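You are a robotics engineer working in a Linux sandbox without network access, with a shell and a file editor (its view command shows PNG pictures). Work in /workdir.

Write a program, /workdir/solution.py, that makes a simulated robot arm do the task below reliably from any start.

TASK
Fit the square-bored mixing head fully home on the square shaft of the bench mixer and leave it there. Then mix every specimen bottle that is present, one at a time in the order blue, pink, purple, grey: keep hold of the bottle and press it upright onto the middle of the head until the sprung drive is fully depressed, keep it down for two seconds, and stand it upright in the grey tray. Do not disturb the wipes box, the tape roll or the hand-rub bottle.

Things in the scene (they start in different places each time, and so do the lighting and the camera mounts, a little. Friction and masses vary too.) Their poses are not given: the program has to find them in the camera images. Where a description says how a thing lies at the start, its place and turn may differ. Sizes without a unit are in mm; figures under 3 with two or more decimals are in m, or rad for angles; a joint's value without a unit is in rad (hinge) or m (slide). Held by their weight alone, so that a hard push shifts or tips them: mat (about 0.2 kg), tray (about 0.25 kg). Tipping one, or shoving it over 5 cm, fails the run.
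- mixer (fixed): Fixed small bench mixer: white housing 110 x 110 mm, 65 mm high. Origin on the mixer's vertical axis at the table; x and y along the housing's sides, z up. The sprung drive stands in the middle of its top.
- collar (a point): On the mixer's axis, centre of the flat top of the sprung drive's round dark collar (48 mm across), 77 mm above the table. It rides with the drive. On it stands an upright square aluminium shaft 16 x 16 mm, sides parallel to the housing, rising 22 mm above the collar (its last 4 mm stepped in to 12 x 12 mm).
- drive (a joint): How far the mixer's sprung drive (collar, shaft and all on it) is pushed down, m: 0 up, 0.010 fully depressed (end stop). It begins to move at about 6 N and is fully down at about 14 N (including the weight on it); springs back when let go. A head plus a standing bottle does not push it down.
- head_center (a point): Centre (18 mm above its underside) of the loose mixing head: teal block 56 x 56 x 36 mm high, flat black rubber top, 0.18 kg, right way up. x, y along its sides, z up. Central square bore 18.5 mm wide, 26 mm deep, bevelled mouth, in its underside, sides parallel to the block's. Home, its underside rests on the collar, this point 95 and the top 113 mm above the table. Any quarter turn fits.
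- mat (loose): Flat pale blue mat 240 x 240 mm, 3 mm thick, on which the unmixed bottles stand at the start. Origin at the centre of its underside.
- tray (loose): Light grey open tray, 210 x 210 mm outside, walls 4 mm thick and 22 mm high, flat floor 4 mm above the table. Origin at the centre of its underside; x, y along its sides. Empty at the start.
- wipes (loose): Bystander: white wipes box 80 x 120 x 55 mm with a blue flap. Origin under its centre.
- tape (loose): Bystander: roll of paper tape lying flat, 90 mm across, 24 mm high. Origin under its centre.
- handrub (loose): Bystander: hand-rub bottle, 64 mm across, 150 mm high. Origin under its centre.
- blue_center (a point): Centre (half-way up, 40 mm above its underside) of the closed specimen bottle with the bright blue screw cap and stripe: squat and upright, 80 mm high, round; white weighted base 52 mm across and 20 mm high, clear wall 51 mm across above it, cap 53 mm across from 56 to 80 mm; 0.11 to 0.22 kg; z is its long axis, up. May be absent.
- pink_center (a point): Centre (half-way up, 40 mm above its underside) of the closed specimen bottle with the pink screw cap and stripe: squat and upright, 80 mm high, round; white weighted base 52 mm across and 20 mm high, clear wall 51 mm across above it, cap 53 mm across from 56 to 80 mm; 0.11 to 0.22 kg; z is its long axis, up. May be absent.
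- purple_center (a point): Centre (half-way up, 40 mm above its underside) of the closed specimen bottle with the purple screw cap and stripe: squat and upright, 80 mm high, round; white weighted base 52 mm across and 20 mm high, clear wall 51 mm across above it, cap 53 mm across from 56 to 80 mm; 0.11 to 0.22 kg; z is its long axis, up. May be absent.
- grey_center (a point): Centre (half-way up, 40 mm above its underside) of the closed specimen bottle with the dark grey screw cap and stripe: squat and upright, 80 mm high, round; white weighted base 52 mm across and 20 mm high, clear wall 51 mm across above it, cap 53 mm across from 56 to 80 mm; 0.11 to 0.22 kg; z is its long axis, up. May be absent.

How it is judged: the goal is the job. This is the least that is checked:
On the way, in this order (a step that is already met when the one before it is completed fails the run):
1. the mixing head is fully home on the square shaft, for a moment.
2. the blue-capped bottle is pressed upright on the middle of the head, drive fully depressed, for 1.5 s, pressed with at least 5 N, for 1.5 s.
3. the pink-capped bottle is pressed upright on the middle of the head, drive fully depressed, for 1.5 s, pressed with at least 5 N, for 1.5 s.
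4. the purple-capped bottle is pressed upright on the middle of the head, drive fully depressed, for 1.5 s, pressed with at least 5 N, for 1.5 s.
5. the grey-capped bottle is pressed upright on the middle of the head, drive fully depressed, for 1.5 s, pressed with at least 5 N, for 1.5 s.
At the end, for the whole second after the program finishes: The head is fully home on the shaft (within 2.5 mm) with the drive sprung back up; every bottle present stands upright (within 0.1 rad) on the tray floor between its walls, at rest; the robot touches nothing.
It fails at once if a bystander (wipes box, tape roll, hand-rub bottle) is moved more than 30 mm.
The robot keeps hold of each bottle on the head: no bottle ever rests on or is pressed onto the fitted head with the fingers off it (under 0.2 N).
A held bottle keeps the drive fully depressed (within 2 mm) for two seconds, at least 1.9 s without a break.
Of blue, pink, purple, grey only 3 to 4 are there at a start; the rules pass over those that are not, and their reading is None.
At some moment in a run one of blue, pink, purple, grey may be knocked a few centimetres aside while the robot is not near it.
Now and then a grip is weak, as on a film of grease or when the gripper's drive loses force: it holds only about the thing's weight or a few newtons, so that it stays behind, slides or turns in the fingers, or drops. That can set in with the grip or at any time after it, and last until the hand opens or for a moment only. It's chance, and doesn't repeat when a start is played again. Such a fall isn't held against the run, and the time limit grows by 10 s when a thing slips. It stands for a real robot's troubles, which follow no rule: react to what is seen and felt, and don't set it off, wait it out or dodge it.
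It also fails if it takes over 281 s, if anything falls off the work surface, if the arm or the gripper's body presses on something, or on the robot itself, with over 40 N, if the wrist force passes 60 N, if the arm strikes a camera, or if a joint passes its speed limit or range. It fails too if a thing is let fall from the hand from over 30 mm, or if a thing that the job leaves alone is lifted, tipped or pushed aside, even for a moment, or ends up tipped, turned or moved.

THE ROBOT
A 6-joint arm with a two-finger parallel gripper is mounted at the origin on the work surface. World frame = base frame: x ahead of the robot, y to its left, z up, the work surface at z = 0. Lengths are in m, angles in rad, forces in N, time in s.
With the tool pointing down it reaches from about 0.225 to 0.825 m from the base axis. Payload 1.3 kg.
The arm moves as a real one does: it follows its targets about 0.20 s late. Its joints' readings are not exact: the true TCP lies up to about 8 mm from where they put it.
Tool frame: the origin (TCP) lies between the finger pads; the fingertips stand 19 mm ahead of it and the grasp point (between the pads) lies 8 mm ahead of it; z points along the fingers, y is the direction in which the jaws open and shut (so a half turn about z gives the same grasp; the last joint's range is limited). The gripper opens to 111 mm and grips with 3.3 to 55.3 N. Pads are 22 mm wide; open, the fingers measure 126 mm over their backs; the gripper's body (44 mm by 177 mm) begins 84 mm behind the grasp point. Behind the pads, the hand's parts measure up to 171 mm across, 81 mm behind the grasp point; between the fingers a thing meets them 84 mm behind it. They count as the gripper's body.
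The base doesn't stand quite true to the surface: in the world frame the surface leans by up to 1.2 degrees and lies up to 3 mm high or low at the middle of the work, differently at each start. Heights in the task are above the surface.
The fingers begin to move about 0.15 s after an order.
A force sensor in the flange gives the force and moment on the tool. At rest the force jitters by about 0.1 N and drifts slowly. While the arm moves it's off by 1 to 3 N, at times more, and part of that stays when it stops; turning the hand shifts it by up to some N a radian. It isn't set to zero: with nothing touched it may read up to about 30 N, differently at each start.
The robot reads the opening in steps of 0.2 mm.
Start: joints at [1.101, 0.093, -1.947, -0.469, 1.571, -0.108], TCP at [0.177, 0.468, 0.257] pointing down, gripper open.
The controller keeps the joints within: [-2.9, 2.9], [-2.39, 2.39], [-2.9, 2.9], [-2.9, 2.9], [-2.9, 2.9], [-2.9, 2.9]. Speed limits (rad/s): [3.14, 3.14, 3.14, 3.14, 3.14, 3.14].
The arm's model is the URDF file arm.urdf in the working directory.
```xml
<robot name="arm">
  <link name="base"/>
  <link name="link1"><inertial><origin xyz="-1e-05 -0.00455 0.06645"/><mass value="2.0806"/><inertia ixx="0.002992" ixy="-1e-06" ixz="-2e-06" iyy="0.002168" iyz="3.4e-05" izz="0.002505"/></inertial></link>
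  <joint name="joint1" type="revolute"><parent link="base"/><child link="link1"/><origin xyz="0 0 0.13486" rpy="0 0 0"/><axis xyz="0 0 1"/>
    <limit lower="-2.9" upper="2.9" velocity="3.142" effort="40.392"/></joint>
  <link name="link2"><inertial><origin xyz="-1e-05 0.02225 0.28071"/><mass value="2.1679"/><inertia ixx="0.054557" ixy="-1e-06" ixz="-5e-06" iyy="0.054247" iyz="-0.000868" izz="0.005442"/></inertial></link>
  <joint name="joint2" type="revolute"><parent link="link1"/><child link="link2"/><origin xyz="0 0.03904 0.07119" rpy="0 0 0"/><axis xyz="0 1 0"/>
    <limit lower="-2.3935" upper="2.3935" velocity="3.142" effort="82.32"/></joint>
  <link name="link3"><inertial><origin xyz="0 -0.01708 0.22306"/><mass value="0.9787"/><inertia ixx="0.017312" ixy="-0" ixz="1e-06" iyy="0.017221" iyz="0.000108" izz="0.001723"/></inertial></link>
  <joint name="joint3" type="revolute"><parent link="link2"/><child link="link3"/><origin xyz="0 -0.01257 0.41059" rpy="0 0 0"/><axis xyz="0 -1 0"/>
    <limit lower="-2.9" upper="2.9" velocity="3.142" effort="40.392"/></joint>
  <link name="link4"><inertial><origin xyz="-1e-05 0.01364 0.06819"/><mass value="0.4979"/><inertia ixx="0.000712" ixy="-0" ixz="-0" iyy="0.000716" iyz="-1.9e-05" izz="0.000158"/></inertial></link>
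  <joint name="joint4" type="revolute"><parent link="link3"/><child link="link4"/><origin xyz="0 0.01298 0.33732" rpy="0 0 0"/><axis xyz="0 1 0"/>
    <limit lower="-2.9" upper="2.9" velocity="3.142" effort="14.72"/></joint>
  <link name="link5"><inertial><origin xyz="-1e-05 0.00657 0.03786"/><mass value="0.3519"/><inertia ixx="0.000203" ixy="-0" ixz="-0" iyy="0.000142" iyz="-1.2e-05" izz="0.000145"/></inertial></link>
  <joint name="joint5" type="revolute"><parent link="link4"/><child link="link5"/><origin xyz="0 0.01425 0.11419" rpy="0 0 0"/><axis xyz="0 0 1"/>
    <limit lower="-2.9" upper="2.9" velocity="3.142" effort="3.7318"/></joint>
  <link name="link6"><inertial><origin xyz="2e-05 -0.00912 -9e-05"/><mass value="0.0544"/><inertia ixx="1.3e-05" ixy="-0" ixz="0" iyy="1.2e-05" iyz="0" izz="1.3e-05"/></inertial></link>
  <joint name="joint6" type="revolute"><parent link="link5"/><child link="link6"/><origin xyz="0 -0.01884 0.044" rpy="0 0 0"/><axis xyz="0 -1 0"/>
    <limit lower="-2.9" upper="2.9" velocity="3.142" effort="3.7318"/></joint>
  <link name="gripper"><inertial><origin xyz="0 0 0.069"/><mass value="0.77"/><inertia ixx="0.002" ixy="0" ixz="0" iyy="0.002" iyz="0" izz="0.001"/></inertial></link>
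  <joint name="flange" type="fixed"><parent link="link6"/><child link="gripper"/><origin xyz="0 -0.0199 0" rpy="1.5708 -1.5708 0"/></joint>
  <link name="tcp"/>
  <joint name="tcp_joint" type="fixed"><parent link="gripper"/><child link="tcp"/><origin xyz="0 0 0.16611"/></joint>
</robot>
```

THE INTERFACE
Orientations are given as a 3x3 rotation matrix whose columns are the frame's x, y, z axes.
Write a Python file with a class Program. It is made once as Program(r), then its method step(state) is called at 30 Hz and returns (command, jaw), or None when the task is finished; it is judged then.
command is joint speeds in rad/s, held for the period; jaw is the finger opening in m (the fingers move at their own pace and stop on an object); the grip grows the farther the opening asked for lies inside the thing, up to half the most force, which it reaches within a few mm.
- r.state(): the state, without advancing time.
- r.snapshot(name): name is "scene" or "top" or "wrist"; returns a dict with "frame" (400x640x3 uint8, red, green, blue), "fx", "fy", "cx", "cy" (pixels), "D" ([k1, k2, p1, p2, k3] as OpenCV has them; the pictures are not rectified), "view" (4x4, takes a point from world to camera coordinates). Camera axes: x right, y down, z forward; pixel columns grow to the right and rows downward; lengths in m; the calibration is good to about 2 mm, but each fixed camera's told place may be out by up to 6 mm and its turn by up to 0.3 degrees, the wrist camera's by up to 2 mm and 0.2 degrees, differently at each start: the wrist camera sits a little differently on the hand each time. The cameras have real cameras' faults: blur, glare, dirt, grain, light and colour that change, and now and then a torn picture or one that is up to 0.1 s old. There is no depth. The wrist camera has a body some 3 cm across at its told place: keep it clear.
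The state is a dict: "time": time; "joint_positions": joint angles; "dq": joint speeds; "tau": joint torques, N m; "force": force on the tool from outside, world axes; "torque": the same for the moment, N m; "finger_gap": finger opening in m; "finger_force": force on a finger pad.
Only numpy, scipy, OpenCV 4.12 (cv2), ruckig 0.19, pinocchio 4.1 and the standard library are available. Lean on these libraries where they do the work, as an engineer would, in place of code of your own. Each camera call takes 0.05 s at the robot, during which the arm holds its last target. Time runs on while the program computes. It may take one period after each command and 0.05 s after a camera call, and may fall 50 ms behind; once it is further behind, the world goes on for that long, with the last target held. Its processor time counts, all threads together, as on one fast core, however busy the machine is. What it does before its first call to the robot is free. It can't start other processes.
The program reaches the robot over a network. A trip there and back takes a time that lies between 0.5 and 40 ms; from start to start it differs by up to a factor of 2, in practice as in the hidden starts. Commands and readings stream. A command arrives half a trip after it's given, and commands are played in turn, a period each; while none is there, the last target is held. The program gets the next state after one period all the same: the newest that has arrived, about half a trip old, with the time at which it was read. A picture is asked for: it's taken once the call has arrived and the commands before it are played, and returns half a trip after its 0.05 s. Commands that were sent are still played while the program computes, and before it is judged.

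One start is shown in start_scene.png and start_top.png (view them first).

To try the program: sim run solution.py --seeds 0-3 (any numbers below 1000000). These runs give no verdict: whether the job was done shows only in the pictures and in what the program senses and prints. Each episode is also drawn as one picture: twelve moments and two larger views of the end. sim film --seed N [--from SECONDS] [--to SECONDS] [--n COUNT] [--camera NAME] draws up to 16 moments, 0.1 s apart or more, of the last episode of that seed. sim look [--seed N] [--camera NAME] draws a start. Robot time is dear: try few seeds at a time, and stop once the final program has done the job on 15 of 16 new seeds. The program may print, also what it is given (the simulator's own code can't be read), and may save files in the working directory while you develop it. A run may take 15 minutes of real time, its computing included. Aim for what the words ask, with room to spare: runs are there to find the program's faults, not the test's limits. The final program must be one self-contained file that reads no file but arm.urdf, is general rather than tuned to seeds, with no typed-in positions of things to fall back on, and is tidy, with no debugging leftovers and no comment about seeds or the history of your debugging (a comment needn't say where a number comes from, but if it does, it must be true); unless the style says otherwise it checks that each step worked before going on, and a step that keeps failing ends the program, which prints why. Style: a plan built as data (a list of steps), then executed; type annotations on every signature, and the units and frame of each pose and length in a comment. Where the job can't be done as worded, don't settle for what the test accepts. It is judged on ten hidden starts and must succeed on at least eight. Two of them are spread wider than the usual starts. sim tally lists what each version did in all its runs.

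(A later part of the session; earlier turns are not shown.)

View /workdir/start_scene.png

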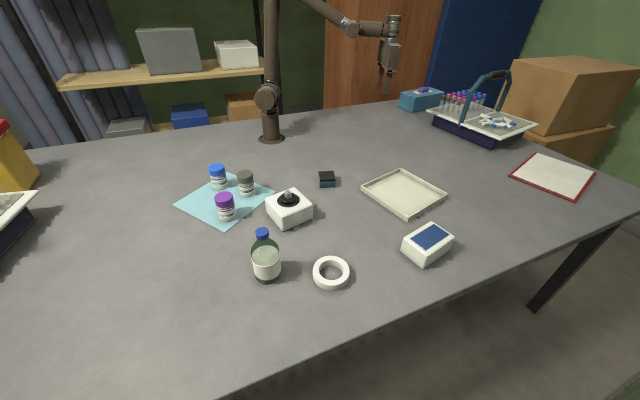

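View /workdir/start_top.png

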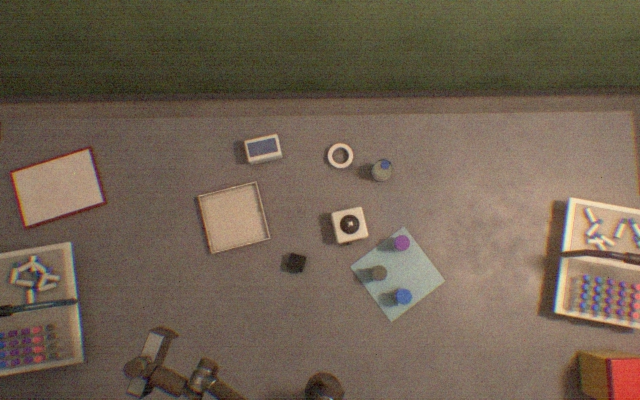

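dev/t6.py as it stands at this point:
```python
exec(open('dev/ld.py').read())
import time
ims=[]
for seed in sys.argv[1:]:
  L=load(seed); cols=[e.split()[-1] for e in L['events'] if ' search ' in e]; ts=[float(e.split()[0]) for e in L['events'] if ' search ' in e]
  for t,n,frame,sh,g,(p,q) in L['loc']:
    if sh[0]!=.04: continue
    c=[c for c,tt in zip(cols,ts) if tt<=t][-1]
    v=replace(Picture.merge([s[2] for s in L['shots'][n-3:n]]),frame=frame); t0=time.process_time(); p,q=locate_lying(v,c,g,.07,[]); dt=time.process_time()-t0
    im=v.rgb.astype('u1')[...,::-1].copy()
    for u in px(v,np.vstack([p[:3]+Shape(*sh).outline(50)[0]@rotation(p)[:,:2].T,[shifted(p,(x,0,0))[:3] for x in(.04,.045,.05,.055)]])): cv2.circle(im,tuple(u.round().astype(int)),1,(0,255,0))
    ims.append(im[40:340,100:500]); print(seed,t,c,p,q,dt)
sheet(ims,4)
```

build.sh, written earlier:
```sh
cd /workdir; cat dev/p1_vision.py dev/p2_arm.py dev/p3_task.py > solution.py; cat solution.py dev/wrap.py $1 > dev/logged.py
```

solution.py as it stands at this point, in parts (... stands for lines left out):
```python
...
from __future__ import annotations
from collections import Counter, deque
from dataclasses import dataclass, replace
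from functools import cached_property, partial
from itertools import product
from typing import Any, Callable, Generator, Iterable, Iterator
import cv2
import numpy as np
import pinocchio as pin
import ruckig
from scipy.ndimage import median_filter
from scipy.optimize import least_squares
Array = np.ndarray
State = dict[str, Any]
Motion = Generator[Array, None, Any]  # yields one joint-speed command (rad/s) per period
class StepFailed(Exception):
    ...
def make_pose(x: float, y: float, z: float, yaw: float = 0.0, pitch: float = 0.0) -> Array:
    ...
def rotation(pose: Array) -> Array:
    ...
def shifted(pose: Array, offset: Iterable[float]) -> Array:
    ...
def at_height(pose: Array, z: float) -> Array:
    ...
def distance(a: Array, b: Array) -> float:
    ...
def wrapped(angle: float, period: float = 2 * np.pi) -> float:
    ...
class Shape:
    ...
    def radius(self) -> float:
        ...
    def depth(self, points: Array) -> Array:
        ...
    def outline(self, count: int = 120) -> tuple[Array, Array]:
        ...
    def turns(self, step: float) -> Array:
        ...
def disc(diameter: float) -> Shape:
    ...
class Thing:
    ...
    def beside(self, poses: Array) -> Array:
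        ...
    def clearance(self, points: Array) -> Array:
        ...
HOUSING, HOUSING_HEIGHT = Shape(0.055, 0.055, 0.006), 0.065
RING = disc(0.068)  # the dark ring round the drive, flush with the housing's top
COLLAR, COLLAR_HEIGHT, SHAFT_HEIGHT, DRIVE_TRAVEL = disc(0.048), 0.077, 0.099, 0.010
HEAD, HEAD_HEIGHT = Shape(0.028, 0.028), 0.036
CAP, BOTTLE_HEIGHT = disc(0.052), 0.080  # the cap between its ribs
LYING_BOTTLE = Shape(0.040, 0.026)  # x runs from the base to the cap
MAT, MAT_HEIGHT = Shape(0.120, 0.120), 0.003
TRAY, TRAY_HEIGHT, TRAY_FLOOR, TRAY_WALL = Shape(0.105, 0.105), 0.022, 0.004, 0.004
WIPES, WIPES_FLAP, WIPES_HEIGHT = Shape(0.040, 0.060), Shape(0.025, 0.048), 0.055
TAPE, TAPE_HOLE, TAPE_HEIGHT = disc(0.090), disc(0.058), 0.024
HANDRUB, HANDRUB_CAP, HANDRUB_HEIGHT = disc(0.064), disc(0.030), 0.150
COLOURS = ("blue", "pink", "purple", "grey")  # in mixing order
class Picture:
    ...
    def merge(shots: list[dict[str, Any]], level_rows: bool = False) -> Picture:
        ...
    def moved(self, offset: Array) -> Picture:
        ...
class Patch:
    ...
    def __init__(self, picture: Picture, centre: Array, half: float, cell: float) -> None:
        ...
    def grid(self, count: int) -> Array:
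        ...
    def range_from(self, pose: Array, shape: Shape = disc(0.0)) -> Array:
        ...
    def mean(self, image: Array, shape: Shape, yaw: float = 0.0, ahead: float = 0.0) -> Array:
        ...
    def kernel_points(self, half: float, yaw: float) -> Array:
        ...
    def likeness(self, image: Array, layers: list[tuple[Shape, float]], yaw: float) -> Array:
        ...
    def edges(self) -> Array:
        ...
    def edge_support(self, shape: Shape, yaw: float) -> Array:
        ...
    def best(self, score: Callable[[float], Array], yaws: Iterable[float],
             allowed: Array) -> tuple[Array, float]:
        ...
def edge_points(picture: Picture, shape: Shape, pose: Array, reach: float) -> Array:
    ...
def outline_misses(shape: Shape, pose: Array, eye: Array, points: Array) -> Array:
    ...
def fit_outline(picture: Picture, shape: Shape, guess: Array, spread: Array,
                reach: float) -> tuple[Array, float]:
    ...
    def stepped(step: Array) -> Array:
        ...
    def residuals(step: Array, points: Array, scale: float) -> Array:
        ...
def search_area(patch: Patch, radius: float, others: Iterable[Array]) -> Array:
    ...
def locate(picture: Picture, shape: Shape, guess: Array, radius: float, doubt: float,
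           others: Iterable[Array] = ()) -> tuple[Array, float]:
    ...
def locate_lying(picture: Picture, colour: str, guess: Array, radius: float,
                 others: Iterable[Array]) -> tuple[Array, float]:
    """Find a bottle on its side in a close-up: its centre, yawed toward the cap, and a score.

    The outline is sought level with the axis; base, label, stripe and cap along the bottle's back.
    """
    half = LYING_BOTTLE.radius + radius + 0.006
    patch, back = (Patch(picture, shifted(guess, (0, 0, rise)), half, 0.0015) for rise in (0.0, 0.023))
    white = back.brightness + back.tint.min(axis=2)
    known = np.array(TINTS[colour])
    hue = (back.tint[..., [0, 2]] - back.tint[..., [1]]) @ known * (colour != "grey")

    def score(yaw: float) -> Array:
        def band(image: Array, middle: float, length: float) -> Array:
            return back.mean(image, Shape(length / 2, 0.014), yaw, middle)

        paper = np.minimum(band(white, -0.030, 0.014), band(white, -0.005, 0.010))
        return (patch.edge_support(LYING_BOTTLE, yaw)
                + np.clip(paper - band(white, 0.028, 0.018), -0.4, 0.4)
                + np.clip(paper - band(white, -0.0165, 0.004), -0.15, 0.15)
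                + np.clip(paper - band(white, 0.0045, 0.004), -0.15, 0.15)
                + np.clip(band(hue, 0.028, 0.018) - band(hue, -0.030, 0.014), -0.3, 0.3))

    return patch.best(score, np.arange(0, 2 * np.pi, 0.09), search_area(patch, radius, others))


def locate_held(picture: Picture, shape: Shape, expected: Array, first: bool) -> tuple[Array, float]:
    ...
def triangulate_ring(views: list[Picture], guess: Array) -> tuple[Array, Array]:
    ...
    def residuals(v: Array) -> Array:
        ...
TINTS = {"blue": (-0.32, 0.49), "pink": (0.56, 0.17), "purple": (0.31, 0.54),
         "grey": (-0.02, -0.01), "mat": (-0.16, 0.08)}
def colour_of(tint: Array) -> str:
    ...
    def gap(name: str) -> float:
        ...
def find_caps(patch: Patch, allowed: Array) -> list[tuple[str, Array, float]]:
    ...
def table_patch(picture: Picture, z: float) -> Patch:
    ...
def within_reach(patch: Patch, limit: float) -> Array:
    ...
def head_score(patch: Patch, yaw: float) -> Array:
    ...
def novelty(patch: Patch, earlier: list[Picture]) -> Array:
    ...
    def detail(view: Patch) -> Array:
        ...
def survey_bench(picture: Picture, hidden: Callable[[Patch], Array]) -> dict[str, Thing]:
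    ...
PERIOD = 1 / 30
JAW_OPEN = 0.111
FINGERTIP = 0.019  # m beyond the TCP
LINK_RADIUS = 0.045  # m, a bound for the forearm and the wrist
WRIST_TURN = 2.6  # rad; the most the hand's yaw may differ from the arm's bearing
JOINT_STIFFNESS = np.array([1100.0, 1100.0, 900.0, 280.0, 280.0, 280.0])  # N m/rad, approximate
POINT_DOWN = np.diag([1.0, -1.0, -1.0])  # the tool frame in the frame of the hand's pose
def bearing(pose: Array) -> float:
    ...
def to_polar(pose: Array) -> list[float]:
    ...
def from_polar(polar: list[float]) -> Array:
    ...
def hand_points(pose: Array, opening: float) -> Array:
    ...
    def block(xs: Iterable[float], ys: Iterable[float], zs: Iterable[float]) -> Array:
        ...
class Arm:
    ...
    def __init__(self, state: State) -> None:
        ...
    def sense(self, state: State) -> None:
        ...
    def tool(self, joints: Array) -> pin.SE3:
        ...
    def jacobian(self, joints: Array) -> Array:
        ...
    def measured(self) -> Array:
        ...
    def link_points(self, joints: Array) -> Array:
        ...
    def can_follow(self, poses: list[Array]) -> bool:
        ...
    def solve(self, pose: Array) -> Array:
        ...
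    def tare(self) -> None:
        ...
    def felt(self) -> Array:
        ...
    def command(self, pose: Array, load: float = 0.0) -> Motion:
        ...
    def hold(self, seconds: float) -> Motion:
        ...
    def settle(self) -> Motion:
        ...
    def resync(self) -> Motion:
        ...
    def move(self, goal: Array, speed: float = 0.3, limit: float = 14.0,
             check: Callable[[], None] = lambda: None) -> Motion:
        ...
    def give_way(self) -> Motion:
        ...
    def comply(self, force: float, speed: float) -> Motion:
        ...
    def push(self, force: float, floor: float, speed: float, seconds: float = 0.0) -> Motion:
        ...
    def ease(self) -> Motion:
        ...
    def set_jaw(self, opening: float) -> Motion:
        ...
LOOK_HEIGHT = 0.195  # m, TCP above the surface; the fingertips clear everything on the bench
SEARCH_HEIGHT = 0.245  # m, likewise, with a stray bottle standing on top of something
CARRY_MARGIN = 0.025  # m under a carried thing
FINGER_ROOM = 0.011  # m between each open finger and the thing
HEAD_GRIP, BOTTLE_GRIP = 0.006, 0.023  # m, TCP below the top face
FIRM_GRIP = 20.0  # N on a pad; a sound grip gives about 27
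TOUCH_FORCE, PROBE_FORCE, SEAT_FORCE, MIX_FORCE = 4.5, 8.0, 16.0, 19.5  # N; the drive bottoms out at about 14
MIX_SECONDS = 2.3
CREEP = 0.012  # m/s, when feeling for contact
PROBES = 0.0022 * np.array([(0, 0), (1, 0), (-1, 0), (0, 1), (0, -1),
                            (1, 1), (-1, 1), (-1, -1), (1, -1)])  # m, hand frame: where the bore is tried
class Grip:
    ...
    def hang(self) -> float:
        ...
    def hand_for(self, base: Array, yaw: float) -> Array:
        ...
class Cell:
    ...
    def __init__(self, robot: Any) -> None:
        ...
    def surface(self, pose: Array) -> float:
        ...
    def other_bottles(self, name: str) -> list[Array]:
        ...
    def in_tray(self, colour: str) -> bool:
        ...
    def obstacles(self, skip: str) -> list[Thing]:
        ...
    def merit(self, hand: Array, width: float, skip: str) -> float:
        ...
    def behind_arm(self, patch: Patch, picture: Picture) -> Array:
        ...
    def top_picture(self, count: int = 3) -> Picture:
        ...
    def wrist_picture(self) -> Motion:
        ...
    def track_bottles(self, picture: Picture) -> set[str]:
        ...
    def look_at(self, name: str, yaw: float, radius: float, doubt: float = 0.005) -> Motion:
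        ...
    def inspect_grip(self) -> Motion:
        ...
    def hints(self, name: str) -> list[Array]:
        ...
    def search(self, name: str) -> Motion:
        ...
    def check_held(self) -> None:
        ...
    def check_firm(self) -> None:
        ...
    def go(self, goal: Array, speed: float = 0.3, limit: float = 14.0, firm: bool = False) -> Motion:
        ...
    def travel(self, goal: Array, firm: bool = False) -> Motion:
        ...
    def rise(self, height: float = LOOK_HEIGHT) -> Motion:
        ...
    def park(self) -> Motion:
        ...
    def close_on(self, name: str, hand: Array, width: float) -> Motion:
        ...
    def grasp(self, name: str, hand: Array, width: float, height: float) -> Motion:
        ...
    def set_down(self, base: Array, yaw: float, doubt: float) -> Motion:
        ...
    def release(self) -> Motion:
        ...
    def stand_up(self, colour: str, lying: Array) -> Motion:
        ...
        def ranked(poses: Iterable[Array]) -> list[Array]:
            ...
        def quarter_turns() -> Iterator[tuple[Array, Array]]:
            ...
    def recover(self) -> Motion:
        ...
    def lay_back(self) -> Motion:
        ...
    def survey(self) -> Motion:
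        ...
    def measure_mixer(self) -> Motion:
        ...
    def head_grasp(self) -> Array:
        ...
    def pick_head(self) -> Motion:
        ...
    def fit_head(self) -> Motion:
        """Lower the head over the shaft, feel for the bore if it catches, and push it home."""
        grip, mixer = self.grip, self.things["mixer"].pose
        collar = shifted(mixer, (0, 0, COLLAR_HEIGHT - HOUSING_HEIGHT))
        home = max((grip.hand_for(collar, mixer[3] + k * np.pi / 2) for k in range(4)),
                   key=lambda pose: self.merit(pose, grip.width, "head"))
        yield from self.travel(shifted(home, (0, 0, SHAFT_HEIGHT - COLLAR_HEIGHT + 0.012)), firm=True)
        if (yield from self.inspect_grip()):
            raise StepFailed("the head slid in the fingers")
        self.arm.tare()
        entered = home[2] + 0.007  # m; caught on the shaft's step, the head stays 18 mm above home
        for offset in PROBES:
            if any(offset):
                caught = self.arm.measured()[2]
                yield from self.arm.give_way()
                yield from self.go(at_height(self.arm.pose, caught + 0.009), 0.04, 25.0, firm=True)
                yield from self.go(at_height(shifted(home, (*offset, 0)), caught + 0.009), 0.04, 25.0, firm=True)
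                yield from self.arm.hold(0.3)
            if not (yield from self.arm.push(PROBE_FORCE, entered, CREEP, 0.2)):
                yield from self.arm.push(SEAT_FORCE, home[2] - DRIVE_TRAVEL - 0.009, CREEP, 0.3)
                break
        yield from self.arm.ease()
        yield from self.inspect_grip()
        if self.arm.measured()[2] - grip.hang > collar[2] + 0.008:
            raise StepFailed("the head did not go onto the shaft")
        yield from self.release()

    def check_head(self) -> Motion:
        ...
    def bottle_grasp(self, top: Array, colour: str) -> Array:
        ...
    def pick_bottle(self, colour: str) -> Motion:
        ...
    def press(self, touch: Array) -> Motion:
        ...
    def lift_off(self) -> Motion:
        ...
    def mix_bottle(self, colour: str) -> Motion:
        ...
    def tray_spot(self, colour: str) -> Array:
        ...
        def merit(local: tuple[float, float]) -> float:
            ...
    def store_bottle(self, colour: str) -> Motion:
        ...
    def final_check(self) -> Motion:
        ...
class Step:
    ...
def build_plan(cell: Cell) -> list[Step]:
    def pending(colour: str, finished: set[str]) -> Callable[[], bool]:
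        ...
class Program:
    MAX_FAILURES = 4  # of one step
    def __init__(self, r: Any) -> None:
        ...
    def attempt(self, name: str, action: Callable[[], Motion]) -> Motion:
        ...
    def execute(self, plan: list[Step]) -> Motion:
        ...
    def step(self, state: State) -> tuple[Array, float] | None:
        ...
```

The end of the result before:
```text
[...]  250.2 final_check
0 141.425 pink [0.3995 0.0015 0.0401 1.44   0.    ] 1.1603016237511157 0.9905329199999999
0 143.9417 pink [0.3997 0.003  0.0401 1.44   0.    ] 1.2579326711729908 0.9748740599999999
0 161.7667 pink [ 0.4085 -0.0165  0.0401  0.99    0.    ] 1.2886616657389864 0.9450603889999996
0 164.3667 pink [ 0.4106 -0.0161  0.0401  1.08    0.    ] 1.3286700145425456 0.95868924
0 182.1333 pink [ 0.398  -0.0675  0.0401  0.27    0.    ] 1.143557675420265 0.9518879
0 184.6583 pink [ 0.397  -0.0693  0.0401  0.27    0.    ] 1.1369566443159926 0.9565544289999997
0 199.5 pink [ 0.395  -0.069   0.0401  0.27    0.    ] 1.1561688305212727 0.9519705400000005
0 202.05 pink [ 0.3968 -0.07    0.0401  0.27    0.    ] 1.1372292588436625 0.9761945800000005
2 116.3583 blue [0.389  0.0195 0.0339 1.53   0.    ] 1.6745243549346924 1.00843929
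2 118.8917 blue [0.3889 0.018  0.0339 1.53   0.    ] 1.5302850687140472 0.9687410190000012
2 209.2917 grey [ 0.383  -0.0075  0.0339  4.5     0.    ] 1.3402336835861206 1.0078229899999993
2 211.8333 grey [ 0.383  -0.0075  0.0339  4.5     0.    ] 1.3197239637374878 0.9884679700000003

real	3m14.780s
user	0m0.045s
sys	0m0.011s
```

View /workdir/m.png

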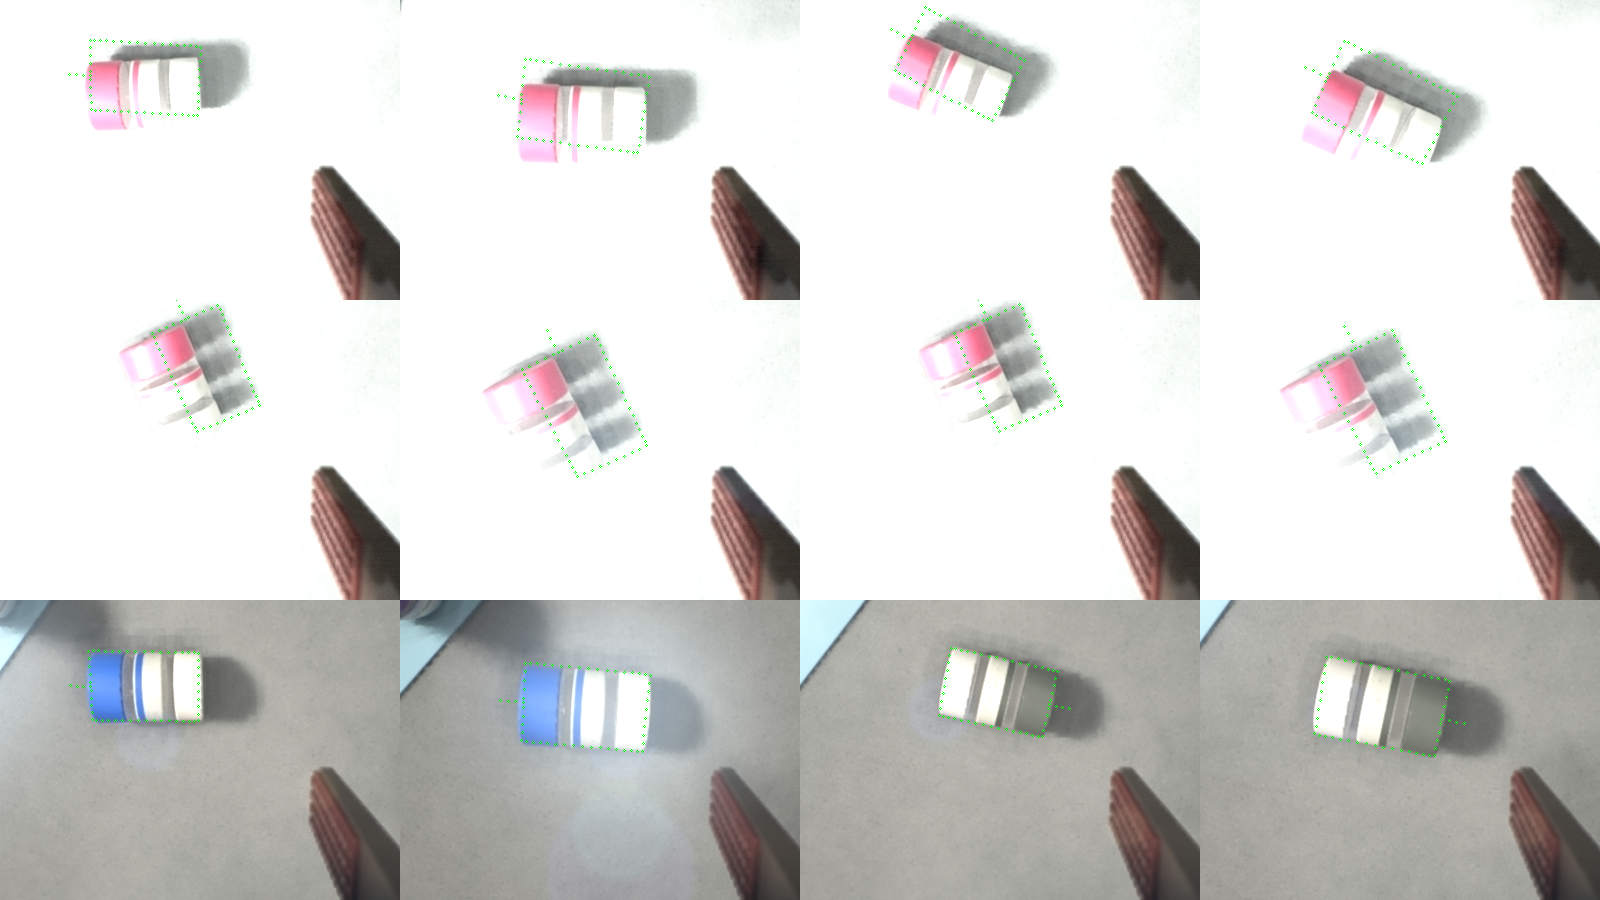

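```bash
cd /workdir; python3 - <<'E'
exec(open('dev/ed.py').read())
sub(V,'''    known = np.array(TINTS[colour])
    hue = (back.tint[..., [0, 2]] - back.tint[..., [1]]) @ known * (colour != "grey")
''','''    hue = (patch.tint[..., [0, 2]] - patch.tint[..., [1]]) @ np.array(TINTS[colour]) * (colour != "grey")
    area = search_area(patch, radius, others)
    hue = np.clip(hue / (0.25 * hue[area].max() + 0.01), 0, 1)
''')
sub(V,'''                + np.clip(band(hue, 0.028, 0.018) - band(hue, -0.030, 0.014), -0.3, 0.3))

    return patch.best(score, np.arange(0, 2 * np.pi, 0.09), search_area(patch, radius, others))''','''                + patch.mean(hue, Shape(0.012, 0.026), yaw, 0.028) - patch.mean(hue, Shape(0.01, 0.02), yaw, -0.03))

    return patch.best(score, np.arange(0, 2 * np.pi, 0.09), area)''')
sub(T,'''                yield from self.go(at_height(self.arm.pose, caught + 0.009), 0.04, 25.0, firm=True)
                yield from self.go(at_height(shifted(home, (*offset, 0)), caught + 0.009), 0.04, 25.0, firm=True)
                yield from self.arm.hold(0.3)
''','''                yield from self.go(at_height(self.arm.pose, caught + 0.022), 0.06, 25.0, firm=True)
                yield from self.go(at_height(shifted(home, (*offset, 0)), caught + 0.012), 0.04, 25.0, firm=True)
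                yield from self.arm.settle()
''')
E
sh dev/build.sh; python3 dev/t6.py 0 2 4 | cut -c1-90; cp m.png m2.png; grep -A1 locate_held data/seed0.txt | grep -v '^--' | head -14; grep -A1 locate_held data/seed2.txt | grep -v '^--'| head -12
python3 - <<'E'
exec(open('dev/ld.py').read())
trace(0,87.3,90,5); trace(2,37.3,39,5)
sheet(locs(0,23,35)[:4]+locs(2,23,28)[:3]+locs(2,38,41)[:1]+locs(0,89,91)[:1])
E
```

View /workdir/m.png

View /workdir/m2.png

```text
0 141.425 pink [0.3875 0.003  0.0401 1.53   0.    ] 1.7674908602573165 1.0580939089999999
0 143.9417 pink [0.3876 0.0031 0.0401 1.53   0.    ] 1.876854509281291 1.0189928199999998
0 161.7667 pink [ 0.3935 -0.0075  0.0401  1.08    0.    ] 1.7660874768059156 1.02651947000
0 164.3667 pink [ 0.4093 -0.0152  0.0401  1.08    0.    ] 1.729616526934025 1.041672230000
0 182.1333 pink [ 0.3875 -0.0405  0.0401  0.27    0.    ] 1.5077516730022493 1.06476419900
0 184.6583 pink [ 0.397  -0.0693  0.0401  0.27    0.    ] 1.439449137029222 1.020110189999
0 199.5 pink [ 0.386  -0.0405  0.0401  0.27    0.    ] 1.513874710335414 1.036505080000000
0 202.05 pink [ 0.3954 -0.0704  0.0401  0.36    0.    ] 1.4343067006258103 1.0524603790000
2 116.3583 blue [0.389  0.0195 0.0339 1.53   0.    ] 2.2656506660839852 1.0310640899999992
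2 118.8917 blue [0.3889 0.018  0.0339 1.53   0.    ] 2.258327298628899 1.05641153
2 209.2917 grey [ 0.383  -0.0075  0.0339  4.5     0.    ] 1.3402336835861206 1.10131538899
2 211.8333 grey [ 0.383  -0.0075  0.0339  4.5     0.    ] 1.3197239637374878 1.08815611999
4 71.0583 pink [ 0.3875 -0.003   0.0371  4.77    0.    ] 2.0161880296456975 1.097041140000
4 87.8667 pink [0.3665 0.003  0.0371 3.96   0.    ] 2.0768276708278477 1.0732511589999998
4 155.1917 purple [0.3785 0.006  0.0371 1.89   0.    ] 2.153764305695706 1.056677889999999
4 172.7 purple [ 0.362  -0.015   0.0371  2.79    0.    ] 2.1688596382695935 1.081186490000
  23.9     locate_held 0.028 guess [ 0.528  -0.044   0.0475 -0.825 ] -> [ 0.529  -0.0451  0.0464 -0.825 ] 0.69
  23.9 inspect_grip [-0.5213  0.      6.0397] seen [ 0.8861 -0.      4.9736] ret 0.0 gap 0.0559 f 27.6
  25.5     locate_held 0.028 guess [ 0.5292 -0.0435  0.0613 -0.8267] -> [ 0.5292 -0.0435  0.0601 -0.8267] 0.61
  25.5 inspect_grip [-0.5213  0.      6.0397] seen [ 0.8861 -0.      4.9736] ret 0.0 gap 0.0559 f 27.5
  29.8     locate_held 0.028 guess [0.6589 0.0496 0.1598 0.4147] -> [0.659  0.0497 0.1428 0.4147] 0.64
  29.8 inspect_grip [ -0.5213   0.     -10.9237] seen [  0.8909  -0.     -11.99  ] ret -0.016963413136159178 gap 0.0553 f 27.7
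  34.2     locate_held 0.028 guess [ 0.5298 -0.0446  0.0547 -0.8274] -> [ 0.5298 -0.0446  0.0532 -0.8274] 0.58
  34.2 inspect_grip [ -0.5213   0.     -10.9237] seen [  0.8909  -0.     -11.99  ] ret 0.0 gap 0.0553 f 27.6
  45.8     locate_held 0.028 guess [ 0.532  -0.0446  0.0454 -0.8286] -> [ 0.5329 -0.0455  0.0463 -0.8286] 0.69
  45.8 inspect_grip [-0.4048  0.      6.024 ] seen [0.9353 0.     6.9582] ret 0.0 gap 0.0559 f 27.6
  47.1     locate_held 0.028 guess [ 0.5328 -0.0448  0.061  -0.8298] -> [ 0.5328 -0.0448  0.0609 -0.8298] 0.66
  47.1 inspect_grip [-0.4048  0.      6.024 ] seen [0.9353 0.     6.9582] ret 0.0 gap 0.0559 f 27.5
  51.1     locate_held 0.028 guess [0.6575 0.05   0.1604 0.4299] -> [0.6575 0.05   0.1606 0.4299] 0.64
  51.1 inspect_grip [-0.4048  0.      6.024 ] seen [0.9353 0.     6.9582] ret 0.0 gap 0.0559 f 27.5
  24.0     locate_held 0.028 guess [ 0.5927  0.0125  0.0416 -0.7314] -> [ 0.5941  0.0112  0.0451 -0.7314] 0.67
  24.0 inspect_grip [-0.3744  0.      5.9646] seen [ 1.5715 -0.      9.4741] ret 0.0 gap 0.0559 f 27.5
  25.4     locate_held 0.028 guess [ 0.5938  0.0112  0.0598 -0.7323] -> [ 0.5938  0.0112  0.054  -0.7323] 0.56
  25.4 inspect_grip [-0.3744  0.      0.1948] seen [ 1.5719 -0.      3.7042] ret -0.005769825592960298 gap 0.0557 f 27.6
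  26.5     locate_held 0.028 guess [ 0.5944  0.0107  0.0544 -0.7329] -> [ 0.5944  0.0107  0.0543 -0.7329] 0.62
  26.5 inspect_grip [-0.3744  0.      0.1948] seen [ 1.5719 -0.      3.7042] ret 0.0 gap 0.0557 f 27.6
  37.9     locate_held 0.028 guess [ 0.5951  0.0115  0.0417 -0.728 ] -> [ 0.5968  0.0101  0.0459 -0.728 ] 0.68
  37.9 inspect_grip [-0.5111  0.      5.9621] seen [ 1.6508  0.     10.1668] ret 0.0 gap 0.0559 f 11.7
  39.5     locate_held 0.028 guess [ 0.5966  0.0096  0.0536 -0.7277] -> [ 0.5966  0.0096  0.0535 -0.7277] 0.65
  39.5 inspect_grip [-0.5111  0.      5.9621] seen [ 1.6508  0.     10.1668] ret 0.0 gap 0.0557 f 27.6
  51.1     locate_held 0.028 guess [ 0.5972  0.0102  0.0413 -0.7191] -> [ 0.5988  0.0088  0.0454 -0.7191] 0.7
  51.1 inspect_grip [-0.3464  0.      5.9594] seen [ 1.8087 -0.     10.0636] ret 0.0 gap 0.0559 f 27.5
87.3 [385.1 194.7  70.5] [385.1 194.6  70.5] 0.000 0.000 [-0.2  0.4  1.7] 74.0 0.0
87.5 [385.1 194.7  70.5] [385.1 194.5  70.5] 0.000 0.000 [-0.2  0.1  1.4] 58.1 0.0
87.7 [385.1 194.7  70.5] [385.  194.7  70.5] 0.000 0.000 [-0.  -0.   2.1] 51.9 27.6
87.8 [385.1 194.7  70.5] [385.  194.8  70.5] 0.000 0.000 [-0.4 -0.2  2.5] 52.2 17.5
88.0 [385.1 194.7  70.5] [385.  194.8  70.5] 0.001 0.000 [-0.7 -0.1  2.4] 52.2 17.4
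88.3 [385.1 194.7  70.7] [385.  194.6  70.5] 0.000 0.000 [0.3 0.2 2.1] 52.2 17.4
88.5 [385.1 194.7  71.4] [385.1 194.6  70.5] 0.000 0.000 [-0.1  0.4  2.1] 52.2 17.4
88.7 [385.  194.7  77.1] [385.  194.6  70.5] 0.000 0.000 [0.3 0.3 2.3] 52.2 17.4
88.8 [385.  194.7  78.5] [382.4 193.1  70.7] 0.000 0.012 [ 0.1 -0.3 -0.3] 52.2 17.4
89.0 [385.  194.7  78.5] [381.9 193.   74.3] 0.000 0.010 [-0.1  0.5  0.7] 52.2 17.4
89.2 [385.  194.7  78.5] [383.8 193.8  77. ] 0.000 0.004 [-0.4  0.   0.1] 52.2 17.4
89.3 [385.  194.7  78.5] [384.5 194.2  77.9] 0.000 0.002 [ 0.2  0.2 -0.1] 52.2 17.4
89.8 [385.  194.7  77.3] [385.  194.5  78.4] 0.000 0.001 [-0.1  0.3 -0.6] 52.2 17.4
90.0 [385.  194.7  75.3] [385.  194.5  78.4] 0.000 0.000 [-0.4  0.1 -0.2] 52.2 17.4
37.4 [595.4  11.5  35.7] [595.4  10.7  35.7] 0.001 -0.002 [-0.4  1.1  3.3] 55.9 27.5
37.6 [595.4  11.5  35.7] [595.4  10.7  35.7] 0.001 -0.002 [0.4 1.1 3.1] 55.9 27.5
37.8 [595.4  11.5  35.7] [595.5  11.2  35.8] 0.000 -0.002 [1.3 0.7 1.9] 55.9 11.9
37.9 [595.4  11.5  35.7] [595.5  11.2  35.8] 0.000 -0.002 [1.  0.8 2.4] 55.9 11.7
38.4 [595.4  11.5  36. ] [595.5  11.2  35.8] 0.000 -0.002 [0.5 0.7 2.1] 55.7 27.7
38.5 [595.6  11.3  39.9] [595.5  11.2  35.8] 0.000 -0.002 [0.6 0.6 1.8] 55.7 27.7
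38.7 [595.8  11.2  43.7] [595.4  11.2  35.8] -0.000 -0.000 [1.7 1.2 2.3] 55.7 27.7
38.9 [595.8  11.2  43.7] [592.5  10.8  36.3] 0.001 0.007 [0.3 1.2 0.2] 55.7 27.6
```

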